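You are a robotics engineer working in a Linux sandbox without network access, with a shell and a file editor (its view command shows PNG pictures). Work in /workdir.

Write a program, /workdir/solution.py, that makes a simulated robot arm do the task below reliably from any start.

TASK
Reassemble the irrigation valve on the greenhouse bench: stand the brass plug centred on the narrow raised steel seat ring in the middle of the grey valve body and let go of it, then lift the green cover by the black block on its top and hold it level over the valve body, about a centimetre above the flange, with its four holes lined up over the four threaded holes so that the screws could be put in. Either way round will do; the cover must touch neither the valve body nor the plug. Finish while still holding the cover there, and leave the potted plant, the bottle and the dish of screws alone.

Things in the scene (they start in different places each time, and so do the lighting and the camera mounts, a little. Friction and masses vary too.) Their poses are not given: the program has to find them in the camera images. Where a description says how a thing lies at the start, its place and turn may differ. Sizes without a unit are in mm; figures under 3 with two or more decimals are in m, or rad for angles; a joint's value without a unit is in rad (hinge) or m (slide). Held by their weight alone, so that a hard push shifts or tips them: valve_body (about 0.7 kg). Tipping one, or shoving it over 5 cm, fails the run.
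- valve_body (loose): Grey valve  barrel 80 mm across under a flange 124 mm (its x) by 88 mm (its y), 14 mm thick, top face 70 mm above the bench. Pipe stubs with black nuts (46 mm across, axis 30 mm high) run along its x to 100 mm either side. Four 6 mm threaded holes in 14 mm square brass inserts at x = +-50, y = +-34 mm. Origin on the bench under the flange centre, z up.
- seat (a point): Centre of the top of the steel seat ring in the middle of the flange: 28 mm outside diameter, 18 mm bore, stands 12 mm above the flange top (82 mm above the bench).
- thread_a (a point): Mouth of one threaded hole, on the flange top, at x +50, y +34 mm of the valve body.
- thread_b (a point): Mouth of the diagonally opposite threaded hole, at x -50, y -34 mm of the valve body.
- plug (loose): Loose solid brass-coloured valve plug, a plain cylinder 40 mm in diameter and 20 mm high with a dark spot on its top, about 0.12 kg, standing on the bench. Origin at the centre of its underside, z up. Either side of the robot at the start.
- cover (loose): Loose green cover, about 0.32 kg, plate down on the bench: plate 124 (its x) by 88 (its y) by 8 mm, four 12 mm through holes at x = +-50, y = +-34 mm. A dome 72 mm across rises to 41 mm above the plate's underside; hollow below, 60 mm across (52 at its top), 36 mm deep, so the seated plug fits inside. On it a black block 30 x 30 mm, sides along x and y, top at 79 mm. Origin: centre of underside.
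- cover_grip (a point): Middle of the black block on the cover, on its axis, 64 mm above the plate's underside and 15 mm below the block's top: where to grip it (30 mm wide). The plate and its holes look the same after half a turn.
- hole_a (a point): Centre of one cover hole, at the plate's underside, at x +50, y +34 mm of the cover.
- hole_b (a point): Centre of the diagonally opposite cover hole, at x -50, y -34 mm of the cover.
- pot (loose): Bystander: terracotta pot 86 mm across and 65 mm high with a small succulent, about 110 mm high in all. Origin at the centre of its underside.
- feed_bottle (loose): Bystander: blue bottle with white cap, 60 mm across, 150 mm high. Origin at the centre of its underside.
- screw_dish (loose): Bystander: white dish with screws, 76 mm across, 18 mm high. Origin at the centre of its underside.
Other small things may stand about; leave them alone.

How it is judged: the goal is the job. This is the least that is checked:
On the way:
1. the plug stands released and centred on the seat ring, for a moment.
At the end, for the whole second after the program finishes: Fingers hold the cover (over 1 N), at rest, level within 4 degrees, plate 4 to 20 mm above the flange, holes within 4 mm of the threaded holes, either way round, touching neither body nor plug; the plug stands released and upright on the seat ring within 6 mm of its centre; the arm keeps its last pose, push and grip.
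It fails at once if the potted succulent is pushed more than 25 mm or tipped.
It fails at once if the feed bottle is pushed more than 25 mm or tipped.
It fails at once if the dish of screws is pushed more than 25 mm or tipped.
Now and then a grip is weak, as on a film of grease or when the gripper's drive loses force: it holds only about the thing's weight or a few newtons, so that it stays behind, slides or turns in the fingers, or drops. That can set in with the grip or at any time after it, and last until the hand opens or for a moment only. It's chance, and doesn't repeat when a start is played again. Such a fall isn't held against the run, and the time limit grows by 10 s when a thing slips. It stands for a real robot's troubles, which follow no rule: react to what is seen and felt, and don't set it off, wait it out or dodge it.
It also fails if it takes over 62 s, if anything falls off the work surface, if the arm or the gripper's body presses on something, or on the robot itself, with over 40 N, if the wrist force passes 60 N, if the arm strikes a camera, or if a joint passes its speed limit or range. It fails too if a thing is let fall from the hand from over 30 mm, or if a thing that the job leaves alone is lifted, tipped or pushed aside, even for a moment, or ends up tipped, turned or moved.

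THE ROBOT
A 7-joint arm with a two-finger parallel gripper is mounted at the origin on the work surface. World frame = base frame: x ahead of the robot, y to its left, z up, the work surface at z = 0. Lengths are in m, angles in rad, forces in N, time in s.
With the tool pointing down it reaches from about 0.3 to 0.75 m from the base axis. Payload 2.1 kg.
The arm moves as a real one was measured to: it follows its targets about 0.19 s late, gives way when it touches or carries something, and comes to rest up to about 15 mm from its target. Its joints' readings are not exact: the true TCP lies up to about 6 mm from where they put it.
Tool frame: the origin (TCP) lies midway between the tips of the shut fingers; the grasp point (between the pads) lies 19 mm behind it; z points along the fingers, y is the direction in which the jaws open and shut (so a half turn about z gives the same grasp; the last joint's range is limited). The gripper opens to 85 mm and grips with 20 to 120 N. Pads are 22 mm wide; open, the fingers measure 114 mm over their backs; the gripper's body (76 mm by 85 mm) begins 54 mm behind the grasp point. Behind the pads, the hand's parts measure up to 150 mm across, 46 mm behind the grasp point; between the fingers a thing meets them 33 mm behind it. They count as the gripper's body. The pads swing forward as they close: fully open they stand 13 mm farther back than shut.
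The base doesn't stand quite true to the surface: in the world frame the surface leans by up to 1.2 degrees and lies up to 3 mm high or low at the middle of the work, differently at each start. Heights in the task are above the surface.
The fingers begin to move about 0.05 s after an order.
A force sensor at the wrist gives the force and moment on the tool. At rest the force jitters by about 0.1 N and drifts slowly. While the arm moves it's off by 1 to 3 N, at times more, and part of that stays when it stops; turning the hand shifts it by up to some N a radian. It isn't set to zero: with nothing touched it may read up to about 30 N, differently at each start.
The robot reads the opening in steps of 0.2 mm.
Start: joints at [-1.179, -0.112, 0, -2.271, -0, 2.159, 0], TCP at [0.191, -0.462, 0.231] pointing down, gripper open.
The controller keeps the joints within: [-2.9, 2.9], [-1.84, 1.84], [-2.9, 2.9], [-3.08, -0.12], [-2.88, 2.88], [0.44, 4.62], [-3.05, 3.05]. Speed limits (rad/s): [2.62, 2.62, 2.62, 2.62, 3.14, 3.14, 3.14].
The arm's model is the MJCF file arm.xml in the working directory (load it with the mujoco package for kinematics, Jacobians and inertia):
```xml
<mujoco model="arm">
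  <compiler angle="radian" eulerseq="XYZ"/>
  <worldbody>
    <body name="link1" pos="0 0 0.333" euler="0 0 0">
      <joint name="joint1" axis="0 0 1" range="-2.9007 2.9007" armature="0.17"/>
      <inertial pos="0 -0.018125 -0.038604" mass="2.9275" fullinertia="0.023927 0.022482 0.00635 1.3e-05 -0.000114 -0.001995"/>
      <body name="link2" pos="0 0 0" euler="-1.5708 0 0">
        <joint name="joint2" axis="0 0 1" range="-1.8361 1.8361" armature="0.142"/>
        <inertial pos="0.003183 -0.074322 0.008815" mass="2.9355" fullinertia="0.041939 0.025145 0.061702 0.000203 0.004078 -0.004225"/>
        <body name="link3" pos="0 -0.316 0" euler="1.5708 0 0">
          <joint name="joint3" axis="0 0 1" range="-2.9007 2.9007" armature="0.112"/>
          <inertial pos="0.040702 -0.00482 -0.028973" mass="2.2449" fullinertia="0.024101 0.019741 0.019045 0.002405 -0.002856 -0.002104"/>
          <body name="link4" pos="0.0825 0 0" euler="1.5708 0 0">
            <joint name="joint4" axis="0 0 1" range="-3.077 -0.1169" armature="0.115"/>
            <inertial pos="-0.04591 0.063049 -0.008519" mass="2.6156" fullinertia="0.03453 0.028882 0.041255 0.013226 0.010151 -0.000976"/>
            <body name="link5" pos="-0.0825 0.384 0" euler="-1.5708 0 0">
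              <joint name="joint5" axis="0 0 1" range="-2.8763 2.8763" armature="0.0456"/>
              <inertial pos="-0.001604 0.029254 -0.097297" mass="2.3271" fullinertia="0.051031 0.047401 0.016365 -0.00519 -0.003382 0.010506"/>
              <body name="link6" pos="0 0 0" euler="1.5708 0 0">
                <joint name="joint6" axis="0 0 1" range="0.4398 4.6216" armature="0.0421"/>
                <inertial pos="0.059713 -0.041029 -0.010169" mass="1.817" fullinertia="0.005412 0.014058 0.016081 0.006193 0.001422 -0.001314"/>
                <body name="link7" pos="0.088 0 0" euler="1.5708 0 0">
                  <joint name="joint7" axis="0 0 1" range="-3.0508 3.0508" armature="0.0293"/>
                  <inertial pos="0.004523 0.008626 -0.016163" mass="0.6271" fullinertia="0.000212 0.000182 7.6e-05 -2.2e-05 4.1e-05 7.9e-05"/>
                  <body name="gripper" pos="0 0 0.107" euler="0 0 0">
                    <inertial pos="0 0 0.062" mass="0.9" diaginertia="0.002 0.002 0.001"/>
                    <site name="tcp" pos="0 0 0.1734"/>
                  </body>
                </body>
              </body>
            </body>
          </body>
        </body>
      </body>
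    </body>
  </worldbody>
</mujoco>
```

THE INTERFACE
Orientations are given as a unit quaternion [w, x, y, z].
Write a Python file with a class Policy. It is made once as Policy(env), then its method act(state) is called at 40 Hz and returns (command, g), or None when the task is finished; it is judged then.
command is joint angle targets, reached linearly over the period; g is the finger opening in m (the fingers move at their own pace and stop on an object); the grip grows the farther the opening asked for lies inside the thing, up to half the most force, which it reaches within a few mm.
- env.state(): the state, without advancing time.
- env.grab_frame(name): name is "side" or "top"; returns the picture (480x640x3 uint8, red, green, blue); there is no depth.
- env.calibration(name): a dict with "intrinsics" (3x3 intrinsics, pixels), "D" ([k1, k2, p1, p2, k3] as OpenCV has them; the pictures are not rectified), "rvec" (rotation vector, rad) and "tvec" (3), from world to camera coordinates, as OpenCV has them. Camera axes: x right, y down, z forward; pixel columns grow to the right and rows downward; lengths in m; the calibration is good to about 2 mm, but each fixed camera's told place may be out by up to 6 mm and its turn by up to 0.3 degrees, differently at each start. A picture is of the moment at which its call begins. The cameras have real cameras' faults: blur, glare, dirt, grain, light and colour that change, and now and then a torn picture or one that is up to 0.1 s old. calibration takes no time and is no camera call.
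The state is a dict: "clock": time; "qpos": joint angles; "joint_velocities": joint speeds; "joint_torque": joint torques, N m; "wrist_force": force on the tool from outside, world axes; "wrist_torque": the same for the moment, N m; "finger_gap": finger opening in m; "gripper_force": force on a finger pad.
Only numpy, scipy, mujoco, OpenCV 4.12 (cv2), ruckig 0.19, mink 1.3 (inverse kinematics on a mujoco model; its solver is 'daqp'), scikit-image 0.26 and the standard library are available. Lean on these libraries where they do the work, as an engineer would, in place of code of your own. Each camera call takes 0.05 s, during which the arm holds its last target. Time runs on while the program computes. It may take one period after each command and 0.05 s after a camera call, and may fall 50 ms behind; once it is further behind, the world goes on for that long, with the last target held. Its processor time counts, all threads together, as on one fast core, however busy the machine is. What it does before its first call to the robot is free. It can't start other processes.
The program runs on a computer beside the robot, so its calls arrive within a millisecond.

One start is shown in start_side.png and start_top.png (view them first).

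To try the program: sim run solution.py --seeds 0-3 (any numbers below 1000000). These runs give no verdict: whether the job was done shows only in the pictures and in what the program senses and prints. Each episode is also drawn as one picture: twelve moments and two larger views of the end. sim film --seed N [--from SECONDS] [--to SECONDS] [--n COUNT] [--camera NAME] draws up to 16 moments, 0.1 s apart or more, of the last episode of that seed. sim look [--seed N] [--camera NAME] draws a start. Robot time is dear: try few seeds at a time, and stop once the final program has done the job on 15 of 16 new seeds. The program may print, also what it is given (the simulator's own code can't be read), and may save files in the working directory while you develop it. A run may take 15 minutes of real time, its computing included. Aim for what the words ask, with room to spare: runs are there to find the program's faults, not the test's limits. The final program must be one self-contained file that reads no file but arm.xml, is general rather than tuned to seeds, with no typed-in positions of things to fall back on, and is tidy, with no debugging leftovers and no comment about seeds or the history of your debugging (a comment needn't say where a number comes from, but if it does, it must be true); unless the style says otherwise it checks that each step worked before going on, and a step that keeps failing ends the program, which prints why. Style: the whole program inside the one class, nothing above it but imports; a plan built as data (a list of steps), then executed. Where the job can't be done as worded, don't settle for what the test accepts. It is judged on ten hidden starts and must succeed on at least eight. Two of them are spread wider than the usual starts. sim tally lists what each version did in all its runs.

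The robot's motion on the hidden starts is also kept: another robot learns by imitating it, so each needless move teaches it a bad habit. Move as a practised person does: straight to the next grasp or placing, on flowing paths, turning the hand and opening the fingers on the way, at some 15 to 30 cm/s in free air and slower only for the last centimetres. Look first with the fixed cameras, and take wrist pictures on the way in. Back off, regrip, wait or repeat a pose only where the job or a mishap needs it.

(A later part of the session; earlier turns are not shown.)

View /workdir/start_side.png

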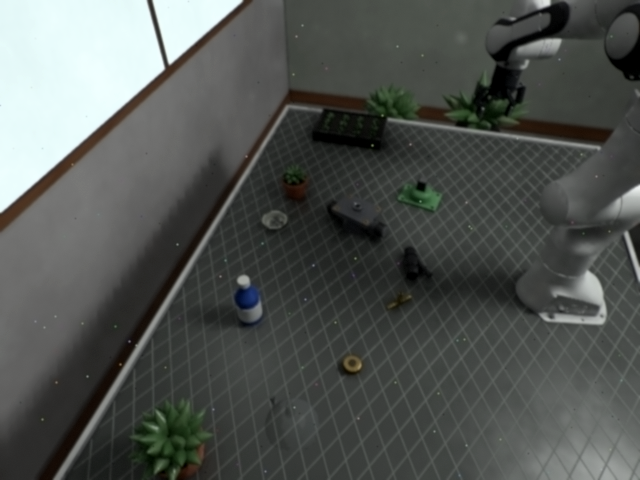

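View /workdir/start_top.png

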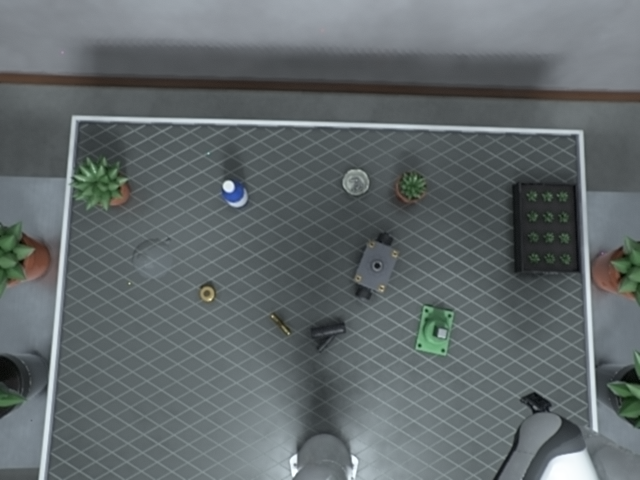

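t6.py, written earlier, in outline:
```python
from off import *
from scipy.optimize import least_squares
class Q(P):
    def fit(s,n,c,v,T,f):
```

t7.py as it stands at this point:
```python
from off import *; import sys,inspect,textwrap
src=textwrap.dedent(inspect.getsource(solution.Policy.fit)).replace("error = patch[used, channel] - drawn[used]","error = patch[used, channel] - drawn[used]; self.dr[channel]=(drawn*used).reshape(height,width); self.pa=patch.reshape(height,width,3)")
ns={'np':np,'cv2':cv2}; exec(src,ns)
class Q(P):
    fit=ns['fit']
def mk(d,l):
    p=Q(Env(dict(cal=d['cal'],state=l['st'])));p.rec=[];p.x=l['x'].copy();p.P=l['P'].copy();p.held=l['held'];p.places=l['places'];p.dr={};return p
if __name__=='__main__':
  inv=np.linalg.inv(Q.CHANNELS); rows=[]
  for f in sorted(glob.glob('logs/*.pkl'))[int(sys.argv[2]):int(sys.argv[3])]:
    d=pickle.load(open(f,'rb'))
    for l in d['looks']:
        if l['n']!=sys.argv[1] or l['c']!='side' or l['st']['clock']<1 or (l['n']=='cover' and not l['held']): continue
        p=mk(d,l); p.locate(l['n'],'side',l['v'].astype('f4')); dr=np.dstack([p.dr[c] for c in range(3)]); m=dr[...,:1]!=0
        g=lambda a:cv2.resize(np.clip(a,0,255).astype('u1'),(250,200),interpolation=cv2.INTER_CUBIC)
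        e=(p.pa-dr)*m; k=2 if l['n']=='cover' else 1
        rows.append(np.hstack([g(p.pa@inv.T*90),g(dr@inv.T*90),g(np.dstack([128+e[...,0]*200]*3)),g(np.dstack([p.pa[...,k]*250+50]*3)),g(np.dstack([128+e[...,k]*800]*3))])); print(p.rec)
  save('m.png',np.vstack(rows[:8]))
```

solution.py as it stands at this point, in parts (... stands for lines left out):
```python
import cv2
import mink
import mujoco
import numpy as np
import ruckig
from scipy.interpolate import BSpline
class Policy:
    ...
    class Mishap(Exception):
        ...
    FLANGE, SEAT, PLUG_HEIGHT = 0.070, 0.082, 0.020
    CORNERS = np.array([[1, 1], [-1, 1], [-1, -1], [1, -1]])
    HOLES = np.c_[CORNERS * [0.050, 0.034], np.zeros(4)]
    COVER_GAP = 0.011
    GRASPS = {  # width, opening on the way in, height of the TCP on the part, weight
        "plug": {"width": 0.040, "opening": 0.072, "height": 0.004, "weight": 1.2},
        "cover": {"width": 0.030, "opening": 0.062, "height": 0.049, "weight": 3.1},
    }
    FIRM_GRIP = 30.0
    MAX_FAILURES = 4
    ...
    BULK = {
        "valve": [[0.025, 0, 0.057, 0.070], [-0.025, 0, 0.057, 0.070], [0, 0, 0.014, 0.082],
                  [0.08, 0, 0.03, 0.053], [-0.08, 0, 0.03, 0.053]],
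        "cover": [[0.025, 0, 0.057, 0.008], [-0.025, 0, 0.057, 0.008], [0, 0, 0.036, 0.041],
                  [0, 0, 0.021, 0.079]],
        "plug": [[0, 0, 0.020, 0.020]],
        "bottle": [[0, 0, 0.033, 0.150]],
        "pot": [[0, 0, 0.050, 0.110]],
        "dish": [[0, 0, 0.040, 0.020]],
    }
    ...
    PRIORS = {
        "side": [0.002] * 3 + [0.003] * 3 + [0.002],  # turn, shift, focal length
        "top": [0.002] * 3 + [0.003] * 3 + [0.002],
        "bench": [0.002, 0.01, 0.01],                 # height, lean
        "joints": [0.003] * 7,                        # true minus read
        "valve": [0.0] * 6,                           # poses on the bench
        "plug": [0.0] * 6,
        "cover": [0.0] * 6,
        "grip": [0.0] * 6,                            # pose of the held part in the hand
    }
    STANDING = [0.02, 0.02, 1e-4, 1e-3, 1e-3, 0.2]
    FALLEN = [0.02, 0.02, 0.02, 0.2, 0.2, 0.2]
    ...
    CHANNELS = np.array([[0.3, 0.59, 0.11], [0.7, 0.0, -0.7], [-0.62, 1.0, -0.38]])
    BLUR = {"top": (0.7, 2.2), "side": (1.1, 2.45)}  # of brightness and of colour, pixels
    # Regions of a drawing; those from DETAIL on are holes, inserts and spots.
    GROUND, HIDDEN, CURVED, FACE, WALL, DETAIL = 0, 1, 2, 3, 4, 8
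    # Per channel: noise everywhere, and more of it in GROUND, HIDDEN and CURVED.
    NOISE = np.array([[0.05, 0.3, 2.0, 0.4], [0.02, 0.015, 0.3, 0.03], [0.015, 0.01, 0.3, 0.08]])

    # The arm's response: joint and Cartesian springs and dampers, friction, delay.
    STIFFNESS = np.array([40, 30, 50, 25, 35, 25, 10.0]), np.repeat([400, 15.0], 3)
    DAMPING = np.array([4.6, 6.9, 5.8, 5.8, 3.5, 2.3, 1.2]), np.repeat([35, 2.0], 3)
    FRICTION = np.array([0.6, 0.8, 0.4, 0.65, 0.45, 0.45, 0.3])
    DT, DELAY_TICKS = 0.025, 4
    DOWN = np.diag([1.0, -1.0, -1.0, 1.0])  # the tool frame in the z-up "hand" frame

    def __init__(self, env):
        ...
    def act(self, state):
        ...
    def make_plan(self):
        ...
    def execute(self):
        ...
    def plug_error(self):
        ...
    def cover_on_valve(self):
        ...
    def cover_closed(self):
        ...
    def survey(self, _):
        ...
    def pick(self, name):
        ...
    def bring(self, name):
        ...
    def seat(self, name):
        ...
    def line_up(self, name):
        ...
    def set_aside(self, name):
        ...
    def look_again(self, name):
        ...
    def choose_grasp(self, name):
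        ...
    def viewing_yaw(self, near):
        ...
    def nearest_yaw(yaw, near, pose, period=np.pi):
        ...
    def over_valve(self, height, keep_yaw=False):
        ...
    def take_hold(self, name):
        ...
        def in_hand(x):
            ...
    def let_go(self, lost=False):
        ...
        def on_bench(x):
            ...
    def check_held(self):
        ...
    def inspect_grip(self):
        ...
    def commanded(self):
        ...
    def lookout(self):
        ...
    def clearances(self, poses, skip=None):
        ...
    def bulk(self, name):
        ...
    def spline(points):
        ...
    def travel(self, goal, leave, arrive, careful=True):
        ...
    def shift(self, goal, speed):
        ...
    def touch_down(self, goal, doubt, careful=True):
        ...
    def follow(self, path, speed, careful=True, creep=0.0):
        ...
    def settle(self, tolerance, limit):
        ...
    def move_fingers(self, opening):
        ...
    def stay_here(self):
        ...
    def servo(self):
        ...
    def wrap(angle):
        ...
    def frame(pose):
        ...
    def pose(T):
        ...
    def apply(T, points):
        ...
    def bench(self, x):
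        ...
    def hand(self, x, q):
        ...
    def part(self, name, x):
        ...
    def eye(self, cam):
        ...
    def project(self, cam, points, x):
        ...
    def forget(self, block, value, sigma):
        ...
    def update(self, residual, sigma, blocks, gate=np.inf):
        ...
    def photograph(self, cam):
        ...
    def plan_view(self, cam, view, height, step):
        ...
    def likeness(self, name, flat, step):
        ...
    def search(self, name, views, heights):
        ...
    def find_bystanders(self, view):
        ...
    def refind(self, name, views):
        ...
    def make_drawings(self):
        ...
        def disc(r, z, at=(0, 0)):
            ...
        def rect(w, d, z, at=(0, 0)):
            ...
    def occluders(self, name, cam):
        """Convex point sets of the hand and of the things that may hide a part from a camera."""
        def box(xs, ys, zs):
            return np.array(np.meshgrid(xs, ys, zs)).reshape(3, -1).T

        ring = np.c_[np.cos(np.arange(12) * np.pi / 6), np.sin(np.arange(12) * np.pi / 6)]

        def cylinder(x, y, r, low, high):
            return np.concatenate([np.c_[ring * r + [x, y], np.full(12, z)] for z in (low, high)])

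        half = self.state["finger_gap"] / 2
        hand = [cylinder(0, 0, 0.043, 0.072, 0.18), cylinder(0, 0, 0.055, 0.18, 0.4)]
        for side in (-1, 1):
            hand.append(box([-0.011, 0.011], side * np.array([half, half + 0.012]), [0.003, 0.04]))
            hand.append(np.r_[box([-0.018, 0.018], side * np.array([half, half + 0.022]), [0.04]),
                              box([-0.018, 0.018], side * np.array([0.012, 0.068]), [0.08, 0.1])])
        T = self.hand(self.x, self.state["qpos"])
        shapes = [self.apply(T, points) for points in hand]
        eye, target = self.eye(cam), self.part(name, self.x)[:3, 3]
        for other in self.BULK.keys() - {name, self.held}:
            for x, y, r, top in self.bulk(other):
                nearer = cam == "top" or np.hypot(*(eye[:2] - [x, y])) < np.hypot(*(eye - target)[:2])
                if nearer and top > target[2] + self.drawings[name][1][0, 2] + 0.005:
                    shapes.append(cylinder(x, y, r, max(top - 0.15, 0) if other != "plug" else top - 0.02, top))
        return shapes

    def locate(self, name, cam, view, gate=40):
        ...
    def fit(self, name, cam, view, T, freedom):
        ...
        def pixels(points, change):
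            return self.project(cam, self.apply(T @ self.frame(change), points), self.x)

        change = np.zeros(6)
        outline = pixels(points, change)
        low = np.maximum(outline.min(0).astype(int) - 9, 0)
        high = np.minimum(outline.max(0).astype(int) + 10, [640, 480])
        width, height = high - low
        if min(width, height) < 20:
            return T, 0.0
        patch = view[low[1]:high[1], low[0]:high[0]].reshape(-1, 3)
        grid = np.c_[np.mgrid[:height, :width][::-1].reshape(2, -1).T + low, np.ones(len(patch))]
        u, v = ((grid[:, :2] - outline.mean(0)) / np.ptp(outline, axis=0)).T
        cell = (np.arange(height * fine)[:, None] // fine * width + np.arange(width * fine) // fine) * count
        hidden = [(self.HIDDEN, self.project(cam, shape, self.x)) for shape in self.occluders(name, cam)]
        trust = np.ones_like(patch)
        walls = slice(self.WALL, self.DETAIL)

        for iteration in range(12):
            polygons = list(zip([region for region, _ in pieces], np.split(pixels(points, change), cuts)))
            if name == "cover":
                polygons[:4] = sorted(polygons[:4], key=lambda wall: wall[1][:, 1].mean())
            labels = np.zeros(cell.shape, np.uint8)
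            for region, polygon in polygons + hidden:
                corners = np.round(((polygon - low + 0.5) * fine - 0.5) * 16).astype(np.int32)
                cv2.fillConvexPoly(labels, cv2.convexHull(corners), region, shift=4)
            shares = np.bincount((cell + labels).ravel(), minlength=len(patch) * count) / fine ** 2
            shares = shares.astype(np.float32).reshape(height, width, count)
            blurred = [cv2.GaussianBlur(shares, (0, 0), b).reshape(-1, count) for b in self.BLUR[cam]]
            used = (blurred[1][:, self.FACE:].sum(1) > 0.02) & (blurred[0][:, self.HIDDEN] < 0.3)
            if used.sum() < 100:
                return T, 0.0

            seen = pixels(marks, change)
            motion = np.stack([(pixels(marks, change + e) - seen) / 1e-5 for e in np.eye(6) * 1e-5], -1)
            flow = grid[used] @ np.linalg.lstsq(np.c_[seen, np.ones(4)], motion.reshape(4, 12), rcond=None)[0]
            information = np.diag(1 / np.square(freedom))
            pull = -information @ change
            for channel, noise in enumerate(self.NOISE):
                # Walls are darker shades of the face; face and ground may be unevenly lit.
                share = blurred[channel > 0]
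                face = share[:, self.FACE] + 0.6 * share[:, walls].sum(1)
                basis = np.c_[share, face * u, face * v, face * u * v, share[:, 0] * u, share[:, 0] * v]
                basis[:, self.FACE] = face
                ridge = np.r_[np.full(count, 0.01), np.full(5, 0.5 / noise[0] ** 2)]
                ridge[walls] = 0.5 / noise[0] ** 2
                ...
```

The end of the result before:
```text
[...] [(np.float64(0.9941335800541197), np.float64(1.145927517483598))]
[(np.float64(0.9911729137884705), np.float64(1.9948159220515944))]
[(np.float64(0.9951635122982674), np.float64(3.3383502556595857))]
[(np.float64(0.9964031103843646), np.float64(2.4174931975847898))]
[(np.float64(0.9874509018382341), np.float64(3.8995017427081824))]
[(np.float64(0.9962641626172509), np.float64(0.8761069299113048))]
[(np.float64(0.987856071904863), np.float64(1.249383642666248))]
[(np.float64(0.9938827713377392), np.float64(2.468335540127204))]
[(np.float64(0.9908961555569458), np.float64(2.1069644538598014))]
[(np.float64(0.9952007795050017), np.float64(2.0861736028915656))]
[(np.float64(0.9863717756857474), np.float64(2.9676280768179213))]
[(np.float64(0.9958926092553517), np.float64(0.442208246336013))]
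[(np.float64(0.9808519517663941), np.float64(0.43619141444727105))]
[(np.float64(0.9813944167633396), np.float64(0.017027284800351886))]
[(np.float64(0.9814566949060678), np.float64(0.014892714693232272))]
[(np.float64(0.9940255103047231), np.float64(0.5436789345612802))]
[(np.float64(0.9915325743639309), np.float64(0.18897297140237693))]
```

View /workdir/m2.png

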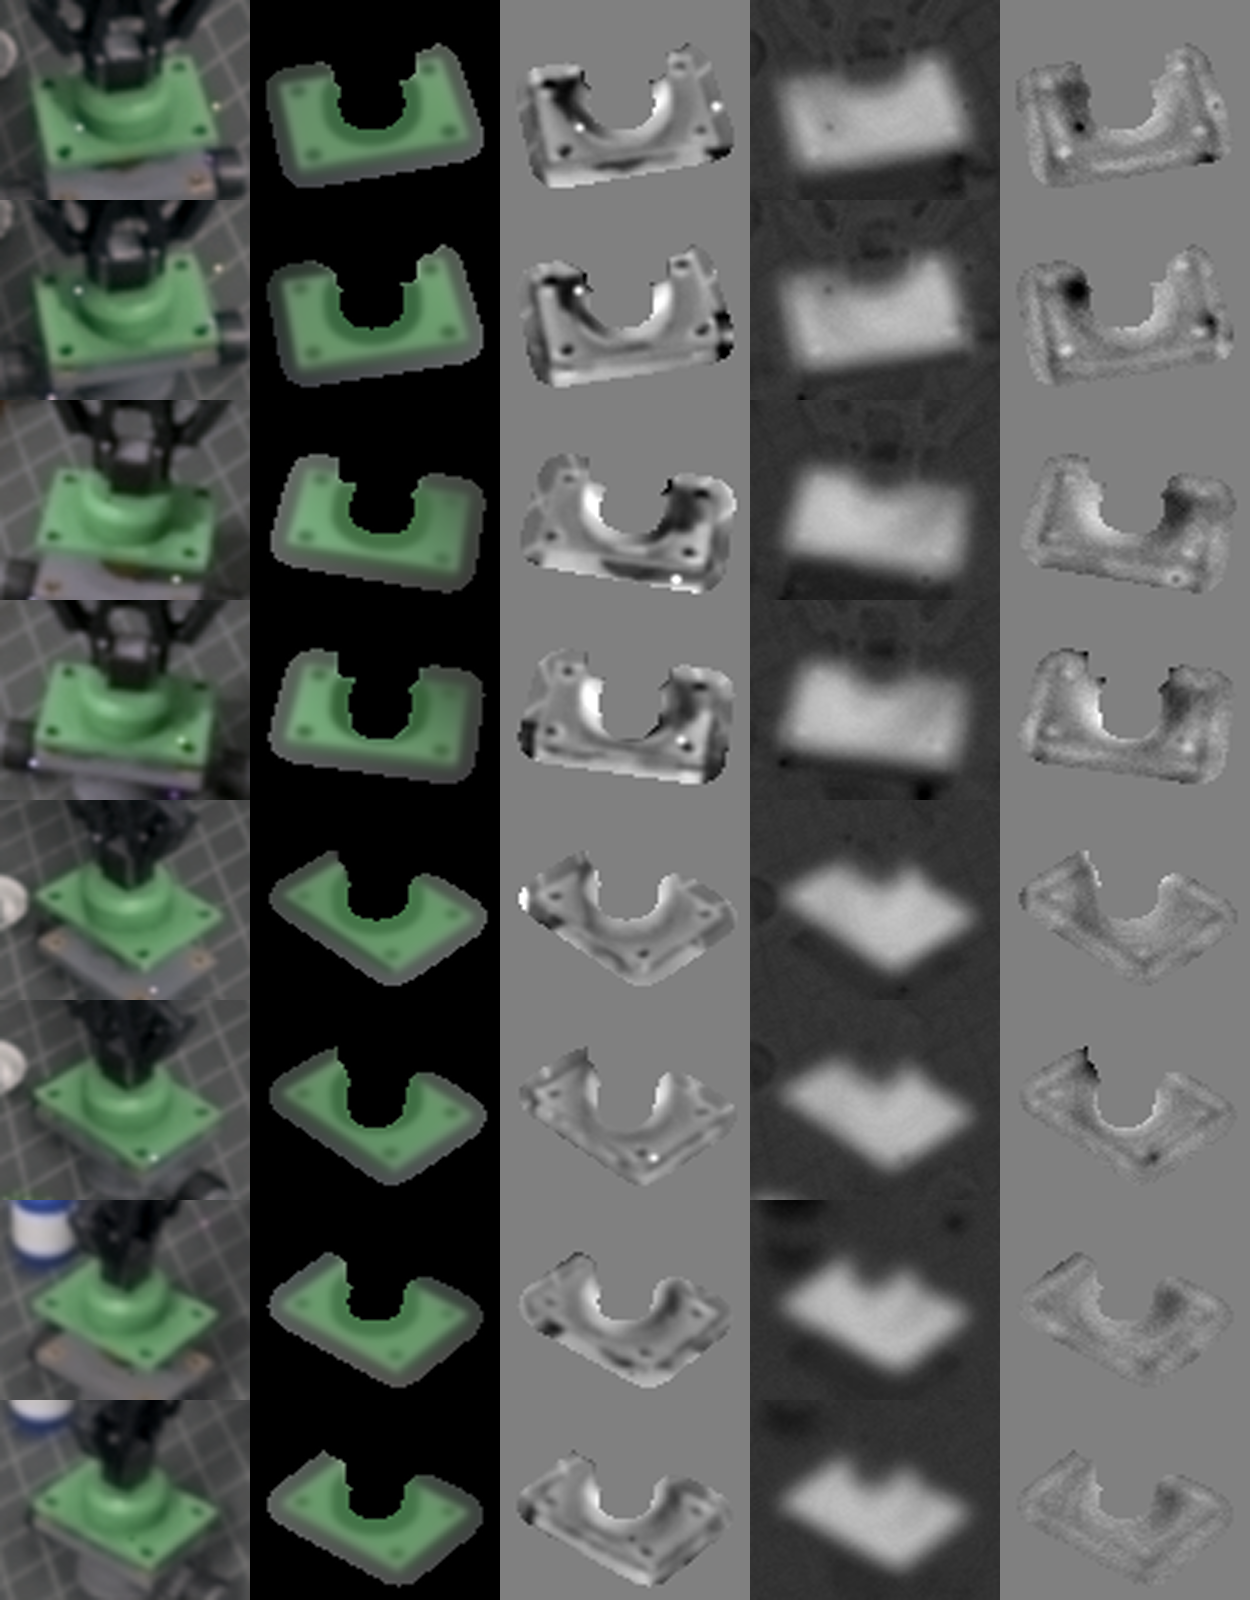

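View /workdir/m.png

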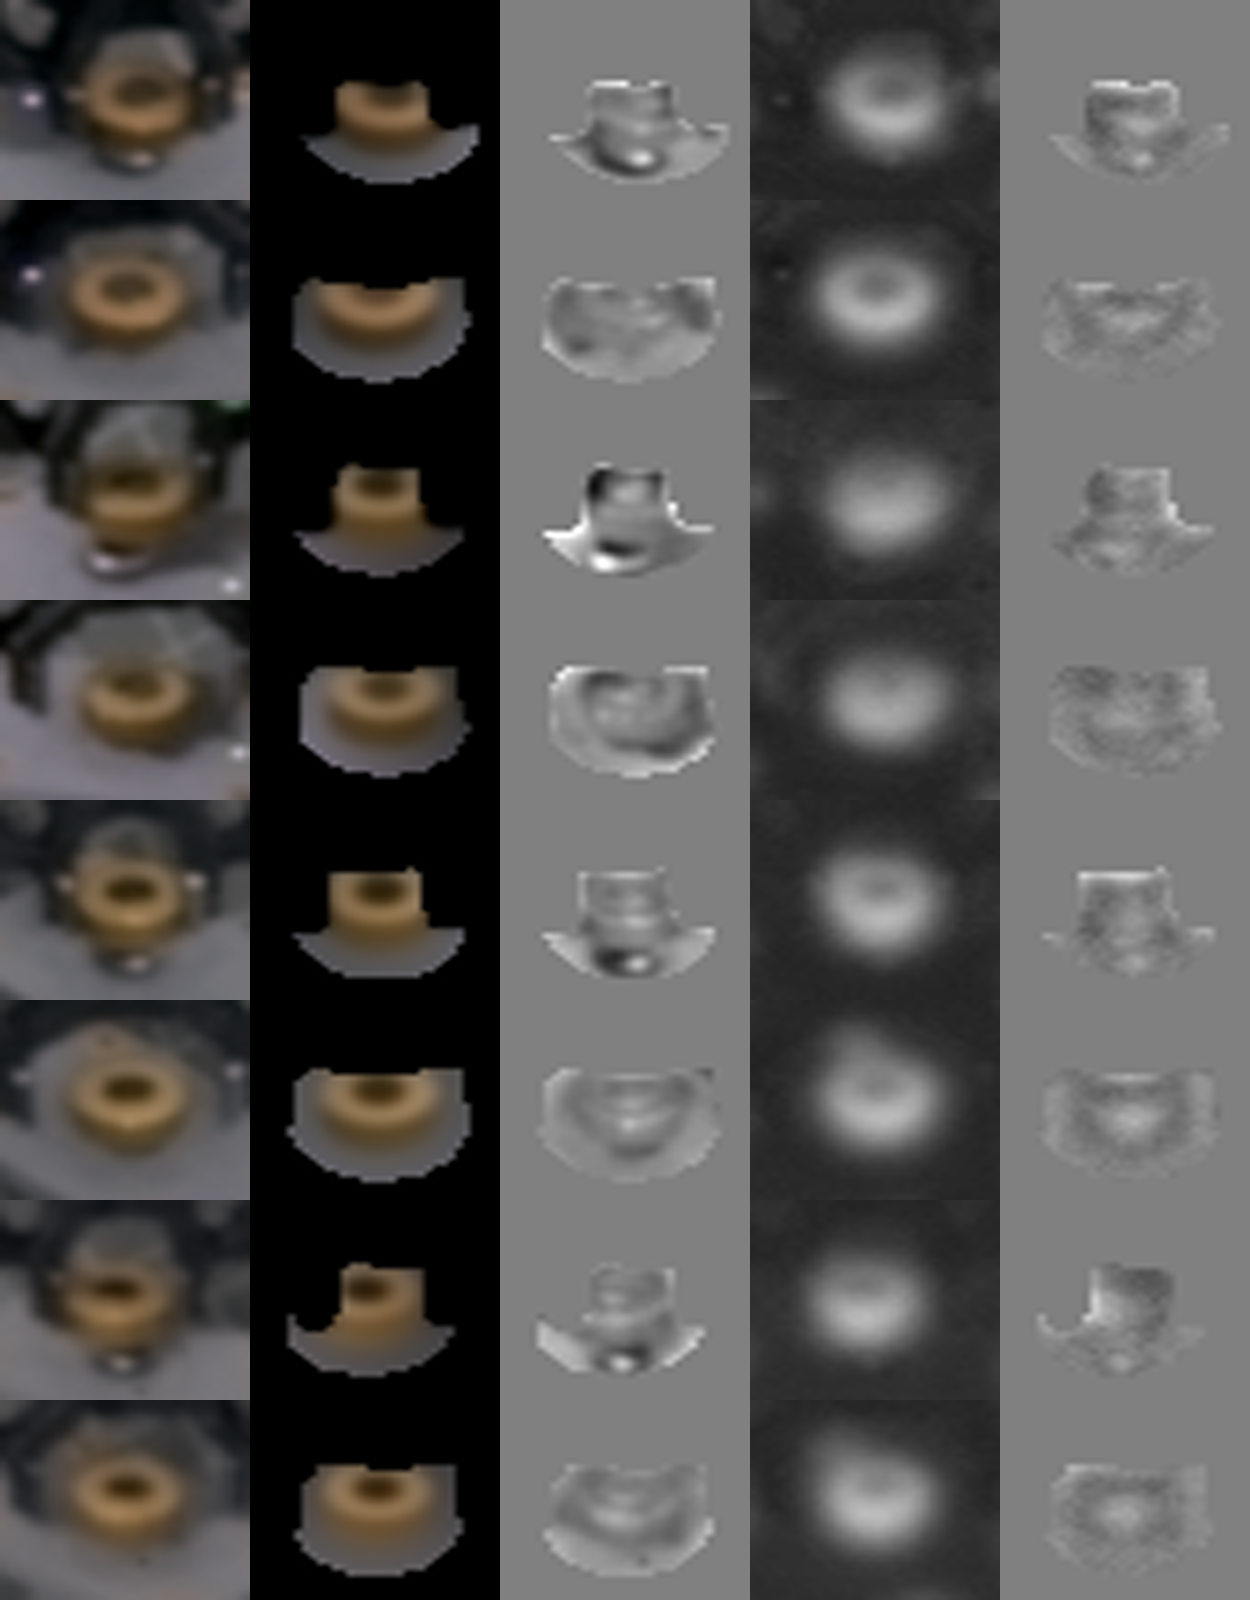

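```bash
cd /workdir; python - <<'E'
s=open('solution.py').read()
s=s.replace('''        hand = [cylinder(0, 0, 0.043, 0.072, 0.18), cylinder(0, 0, 0.055, 0.18, 0.4)]
''','''        hand = [np.r_[box([-0.018, 0.018], [-0.035, 0.035], [0.08]), cylinder(0, 0, 0.038, 0.11, 0.18)],
                cylinder(0, 0, 0.05, 0.18, 0.4)]
''').replace("box([-0.018, 0.018], side * np.array([half, half + 0.022]), [0.04])","box([-0.014, 0.014], side * np.array([half + 0.004, half + 0.02]), [0.04])").replace("np.array([0.012, 0.068]), [0.08, 0.1]","np.array([0.02, 0.066]), [0.08, 0.1]").replace("side * np.array([half, half + 0.012]), [0.003","side * np.array([half + 0.001, half + 0.012]), [0.003")
s=s.replace('''                face = share[:, self.FACE] + 0.6 * share[:, walls].sum(1)
                basis = np.c_[share, face * u, face * v, face * u * v, share[:, 0] * u, share[:, 0] * v]
                basis[:, self.FACE] = face
                ridge = np.r_[np.full(count, 0.01), np.full(5, 0.5 / noise[0] ** 2)]
''','''                basis = np.c_[share, share[:, 0] * u, share[:, 0] * v]
                basis[:, self.FACE] += 0.6 * share[:, walls].sum(1)
                basis[:, self.FACE:count] *= shade[:, None]
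                ridge = np.r_[np.full(count, 0.01), np.full(2, 0.5 / noise[0] ** 2)]
''').replace("        trust = np.ones_like(patch)\n","        trust, shade = np.ones_like(patch), np.ones(len(patch))\n")
s=s.replace('''            for channel, noise in enumerate(self.NOISE):
''','''            if iteration >= 1:
                plain = blurred[0][:, self.FACE] ** 12 * trust[:, 0] ** 2
                level = plain @ patch[:, 0] / (plain.sum() + 1e-6) + 1e-6
                lit, amount = (cv2.GaussianBlur(a.reshape(height, width), (0, 0), self.SH).ravel() + self.SP
                               for a in (plain * patch[:, 0] / level, plain))
                shade = lit / amount
            for channel, noise in enumerate(self.NOISE):
''').replace("    # The arm's resp","    SH,SP=2.5,1e-3\n    # The arm's resp")
open('solution.py','w').write(s)
E
OMP_NUM_THREADS=1 python -c "
from t6 import *
stats(verbose=False)"; python t7.py cover 0 4; cp m.png m2.png; python t7.py plug 0 4
cat > tail2.py <<'E'
class Policy(Policy):
    def execute(s):
        yield from s.survey(0)
        yield from s.pick('cover')
        base=s.commanded(); s.pts=[]
        def shot(tag):
            yield from s.settle(.0005,.6)
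            v=s.photograph('side'); st=s.env.state()
            s.looks.append(dict(n='cover',c='side',v=v.astype('f2'),x=s.x.copy(),P=s.P.copy(),st=st,held='cover',places=dict(s.places),ok=tag))
            yield
        for i,(x,y,z) in enumerate([(.5,-.25,.23),(.5,0,.23),(.42,.28,.16),(.62,.25,.24),(.62,-.2,.24),(.4,-.25,.1),(.4,0.,.13)]):
            g=np.r_[x,y,z,0,0,base[5]]
            yield from s.travel(g,leave=.06*(i==0),arrive=0.); yield from shot(('p',i))
            if i==1:
                for k in (0,1,2,5):
                    for sg in(1,-1):
                        d=np.eye(6)[k]*sg*(.025 if k<5 else .2)
                        yield from s.follow(s.spline([g,g+d]),.15); yield from s.follow(s.spline([g+d,g]),.15); yield from shot((k,sg))
                for yaw in(.8,1.6,-.8):
                    yield from s.follow(s.spline([s.commanded(),g+np.eye(6)[5]*yaw]),.25); yield from shot(('yaw',yaw))
E
cat solution.py dev_tail.py tail2.py > dev.py; sim run dev.py --seeds 2
```

View /workdir/m2.png

View /workdir/m.png

```text
z [-1.28 -1.33 -1.13] [6.5  7.74 7.23] dz [ 0.   -0.05  0.15] [0.   3.38 3.7 ]
e [-0.62 -0.53 -0.54] [2.81 2.92 2.96] de [0.   0.1  0.09] [0.   0.72 0.77]
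interp z -0.11235999168598118 2.085675028329708
interp e -0.08709943911122406 0.3556552687377054
affine % (valve top, side, cover top, side)
[[-0.09 -0.    0.01 -0.1   0.15  0.12  0.13  0.18]
 [ 0.07 -0.08 -0.13  0.16  0.23  0.32  0.43  0.77]
 [-0.08 -0.03  0.14 -0.09  0.4   0.53  0.62  0.19]
 [ 0.02 -0.08 -0.29  2.24  0.28  0.86  1.51  2.29]]
[(np.float64(0.9830894967935236), np.float64(2.5058363434515303))]
[(np.float64(0.9825955715975072), np.float64(5.660912306064465))]
[(np.float64(0.985188661883964), np.float64(14.490097137489075))]
[(np.float64(0.9846493086226029), np.float64(11.656979022754305))]
[(np.float64(0.9952483476964031), np.float64(2.1839921657190824))]
[(np.float64(0.9920332440234285), np.float64(1.673756339161755))]
[(np.float64(0.9957461964634899), np.float64(3.214689292166503))]
[(np.float64(0.9963903911218581), np.float64(3.258756399895488))]
[(np.float64(0.9854119166146422), np.float64(2.6863283977229995))]
[(np.float64(0.9890702031420286), np.float64(0.29824824830799757))]
[(np.float64(0.9842344681559352), np.float64(6.9872503498443))]
[(np.float64(0.9946456348944264), np.float64(2.8381759863701554))]
[(np.float64(0.9922526079767253), np.float64(1.8907762785913405))]
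[(np.float64(0.9783125980642404), np.float64(1.2965278156969358))]
[(np.float64(0.9907942425530976), np.float64(3.591192423313118))]
[(np.float64(0.9848721290765576), np.float64(0.4004413722221118))]
[(np.float64(0.9725729731243491), np.float64(2.9093026790599756))]
[(np.float64(0.981670247795156), np.float64(0.05804698158486076))]
[(np.float64(0.9814090181906029), np.float64(0.0543689023632023))]
[(np.float64(0.993802329037122), np.float64(0.4208577245785221))]
[(np.float64(0.9881323510828142), np.float64(0.19421557277463347))]
seed 2: ran (42.32 s, 0.17 s of it while the program computed)
  peaks (forces smoothed over 0.04 s; joint_speed as a share of its limit): {'wrist_N': 8.91, 'joint_speed': 0.4}
  printed:
      3.12 look cover side ok=1 m=1.00 chi=12.4 moved [ 2.97  2.08 -0.13] rel [ -58.13 -239.13   -0.02   -0.01   -0.    -20.22] grip [0. 0. 0. 0. 0. 0.] F 62
    /workdir/logs/1799214756_4665.pkl joints [ 2.94 -0.55  3.29  1.07  0.71  0.47  0.39]
seed 2 drawn, picture: /workdir/pics/film_39_2.png
1 run
```

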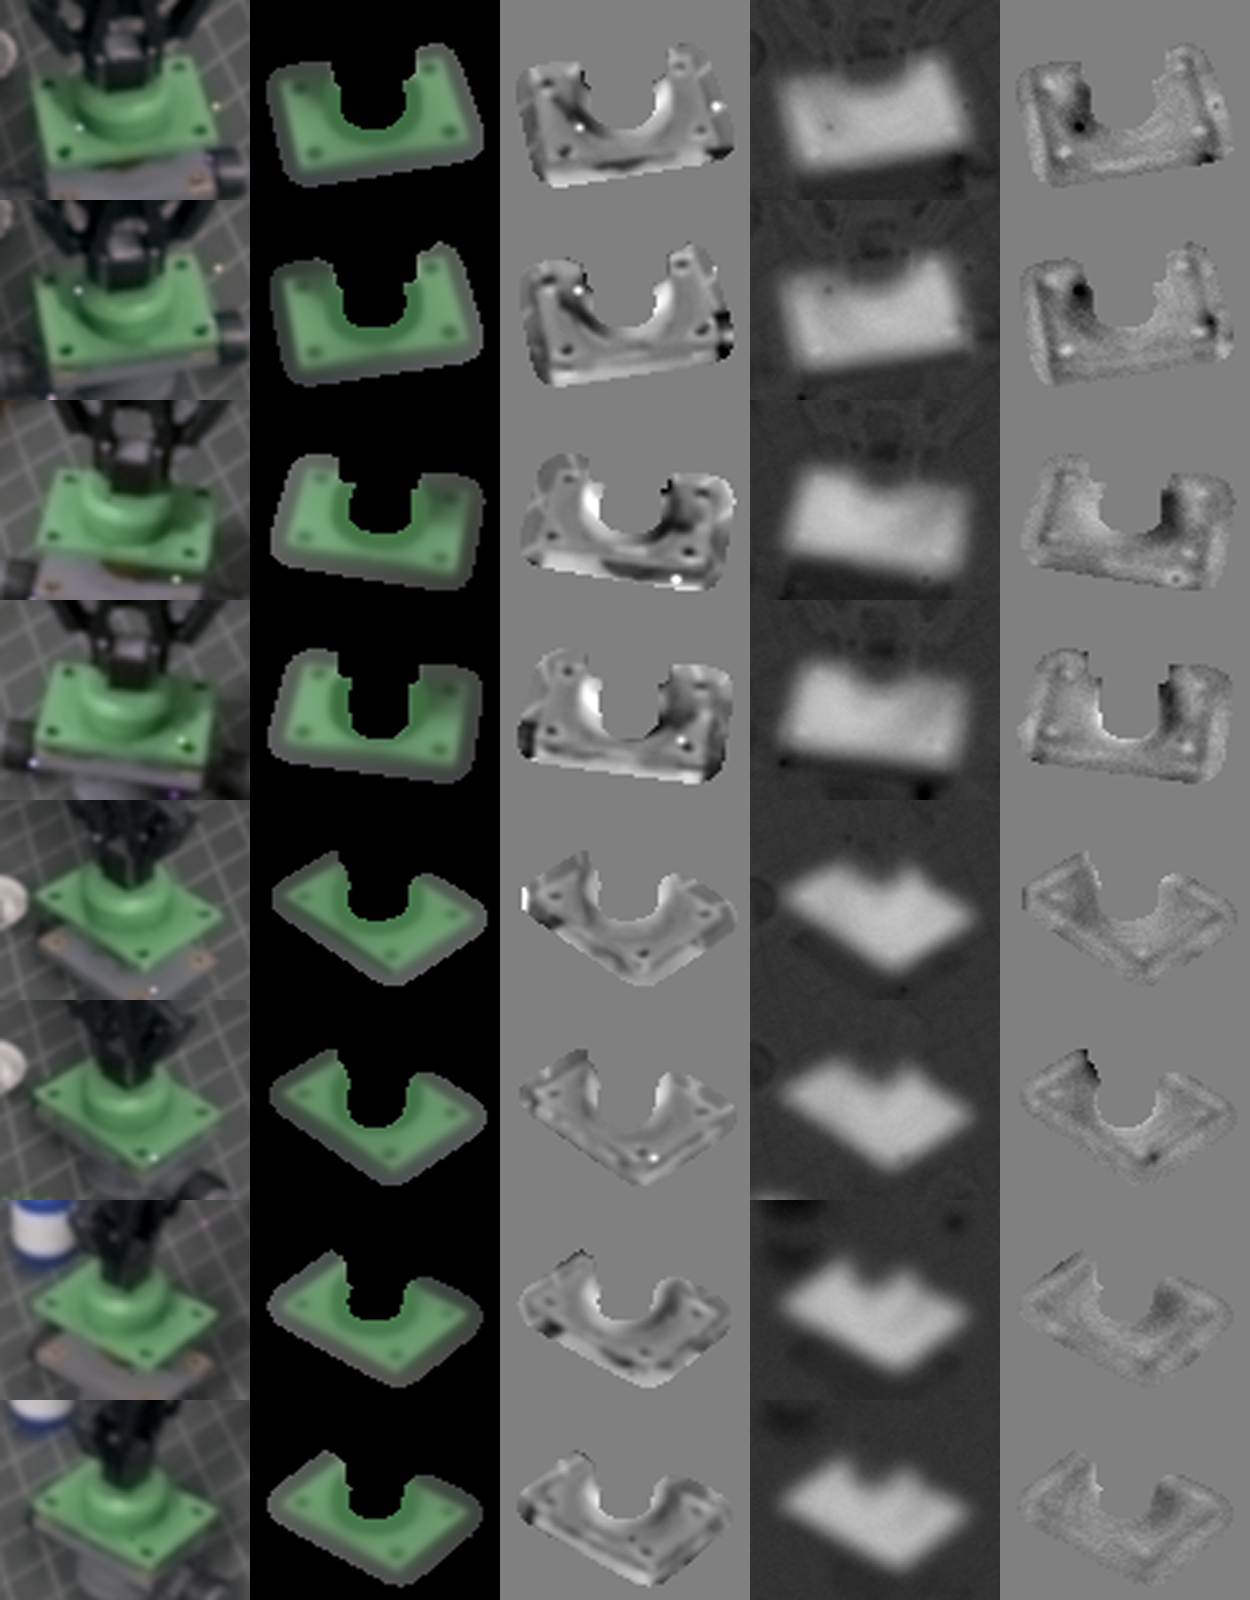

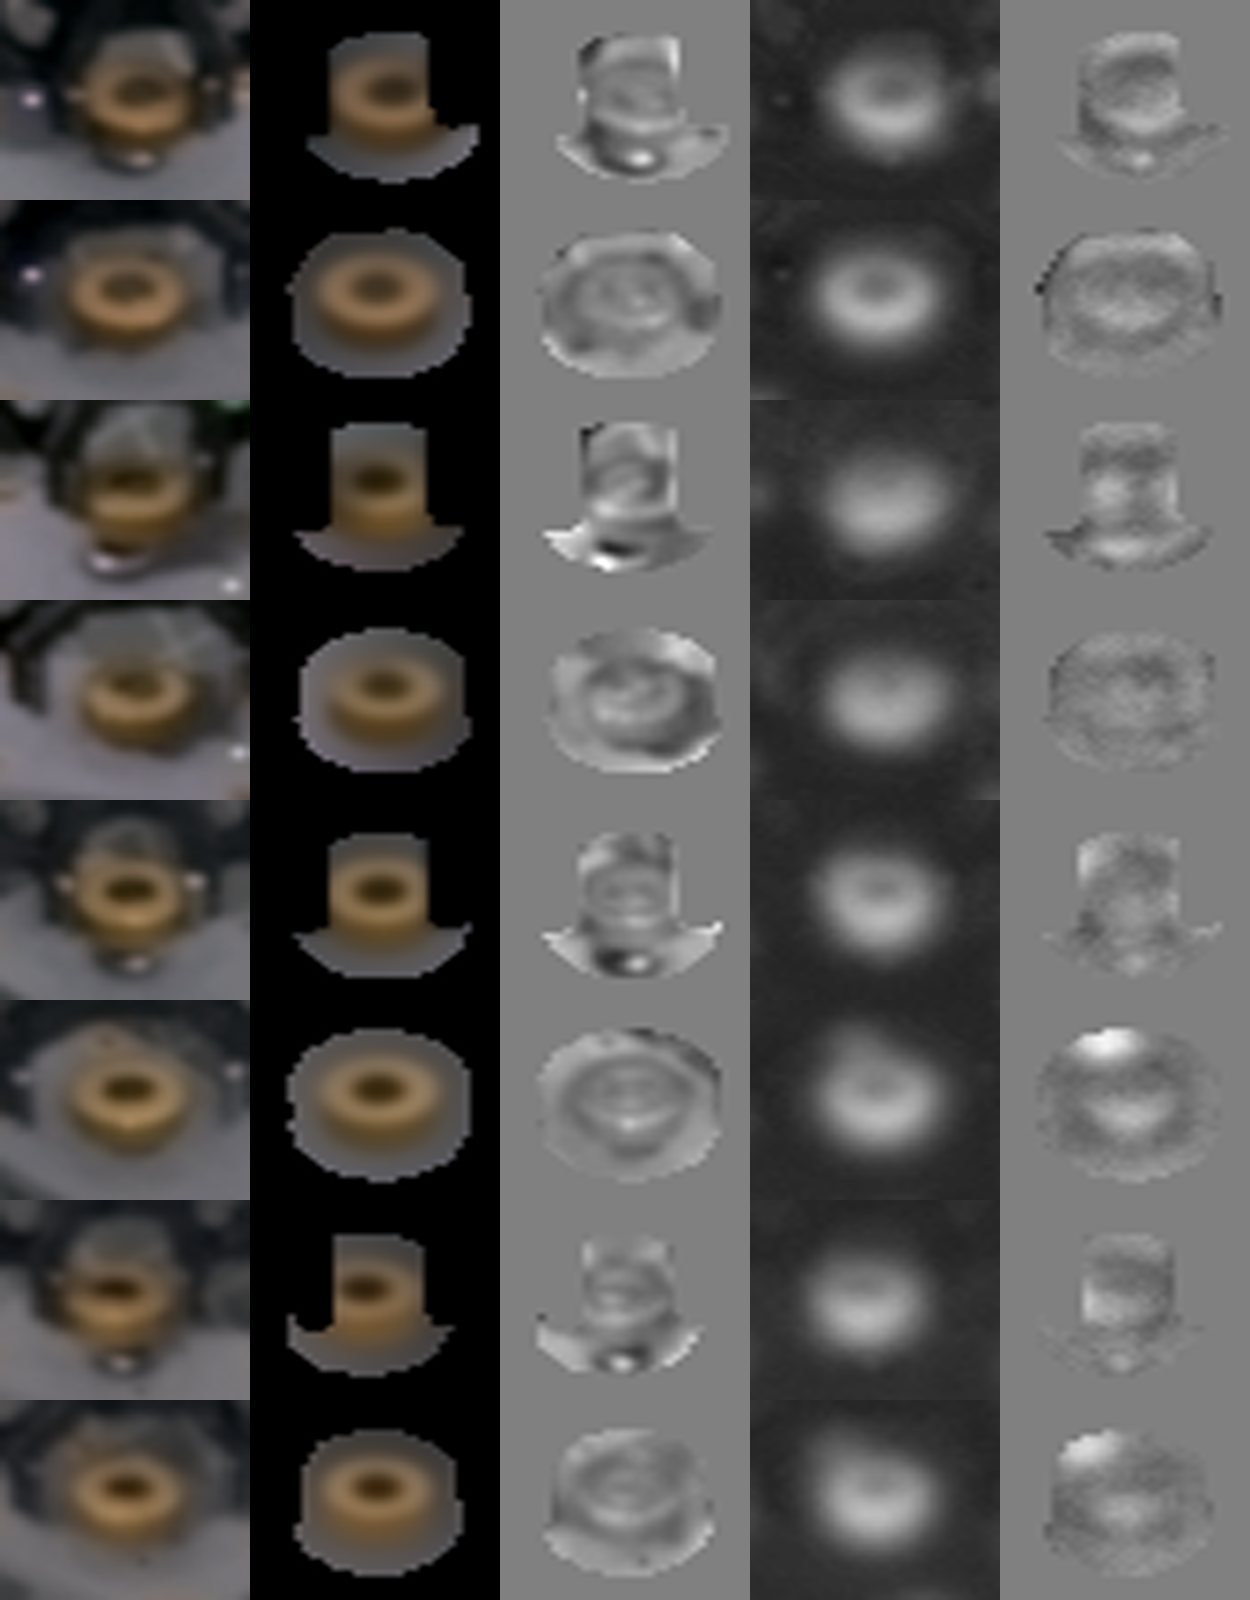

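```bash
cd /workdir; cat > t8.py <<'E'
from t7 import *
d=pickle.load(open('logs/1799214756_4665.pkl','rb'))
L=[l for l in d['looks'] if l['held']]
obs=[]
for l in L:
    p=mk(d,l); T0=p.part('cover',p.x); T,m=p.fit('cover','side',l['v'].astype('f4'),T0,np.array([.01,.01,.002,.03,.03,.05]))
    mk_=p.drawings['cover'][1]; u=p.project('side',p.apply(T,mk_),p.x); u0=p.project('side',p.apply(T0,mk_),p.x)
    obs.append(u); print(l['ok'],'%.2f'%m,(u-u0).mean(0),p.pose(np.linalg.inv(T0)@T)[3:]*57,abs(l['st']['joint_velocities']).max().round(3))
p=mk(d,L[0]); sts=[l['st'] for l in L]
def res(x):
    out=[]
    for st,u in zip(sts,obs):
        p.state=st; out.append((p.project('side',p.apply(p.part('cover',x),mk_),x)-u).mean(0))
    return np.ravel(out)
x0=p.x.copy(); p.update(res,.2,['side','joints','grip']); print(p.chi,res(p.x).reshape(-1,2).T,p.x[p.at['joints']]*1e3,(p.x-x0)[p.at['grip']]*1e3,p.x[p.at['side']]*1e3,sep='\n')
E
python t8.py
```

```text
('p', 0) 1.00 [-0.92  0.56] [-1.03 -1.31  0.95] 0.001
('p', 1) 1.00 [-0.36  0.45] [-0.97  0.25  0.54] 0.001
(0, 1) 1.00 [-0.37  0.45] [-1.06  0.14  0.51] 0.006
(0, -1) 1.00 [-0.24  0.57] [-1.29  0.35  0.41] 0.005
(1, 1) 1.00 [-0.31  0.33] [-1.07  0.21  0.47] 0.01
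(1, -1) 1.00 [-0.44  0.59] [-1.07  0.27  0.58] 0.005
(2, 1) 1.00 [-0.28  0.6 ] [-1.15  0.48  0.39] 0.004
(2, -1) 1.00 [-0.42  0.29] [-0.85 -0.06  0.59] 0.009
(5, 1) 1.00 [-0.28  0.49] [-1.23  0.32  0.35] 0.004
(5, -1) 1.00 [-0.38  0.48] [-1.16  0.16  0.4 ] 0.007
('yaw', 0.8) 1.00 [-0.63  0.46] [-0.27 -0.88  0.61] 0.008
('yaw', 1.6) 1.00 [-0.54  0.73] [-1.54 -0.87  1.59] 0.007
('yaw', -0.8) 1.00 [-0.36  0.94] [1.06 2.59 1.58] 0.007
('p', 2) 0.99 [ 0.11 -1.02] [-0.19  1.25  0.14] 0.003
('p', 3) 0.97 [0.07 0.68] [1.26 1.74 2.72] 0.002
('p', 4) 1.00 [-0.66  0.63] [-0.75 -0.27  0.85] 0.003
('p', 5) 1.00 [-0.24  0.32] [-2.26 -0.61 -0.15] 0.001
('p', 6) 1.00 [-0.26 -0.01] [-1.79 -0.32  0.75] 0.003
34.37515713565576
[[ 0.16 -0.01  0.   -0.12 -0.06  0.07 -0.09  0.05 -0.08  0.01  0.11 -0.02  0.17 -0.03  0.06  0.04 -0.18  0.15]
 [ 0.03  0.01  0.01 -0.11  0.13 -0.13 -0.15  0.17 -0.04 -0.02  0.06 -0.09 -0.44  0.43 -0.22  0.11 -0.05  0.02]]
[ 3.83  1.69  2.28 -3.4   5.84  1.37 -0.01]
[ 0.59 -0.23  0.57  1.08 -7.16  1.08]
[-0.39 -1.36 -0.79 -7.56  5.05  4.07 -0.75]
```

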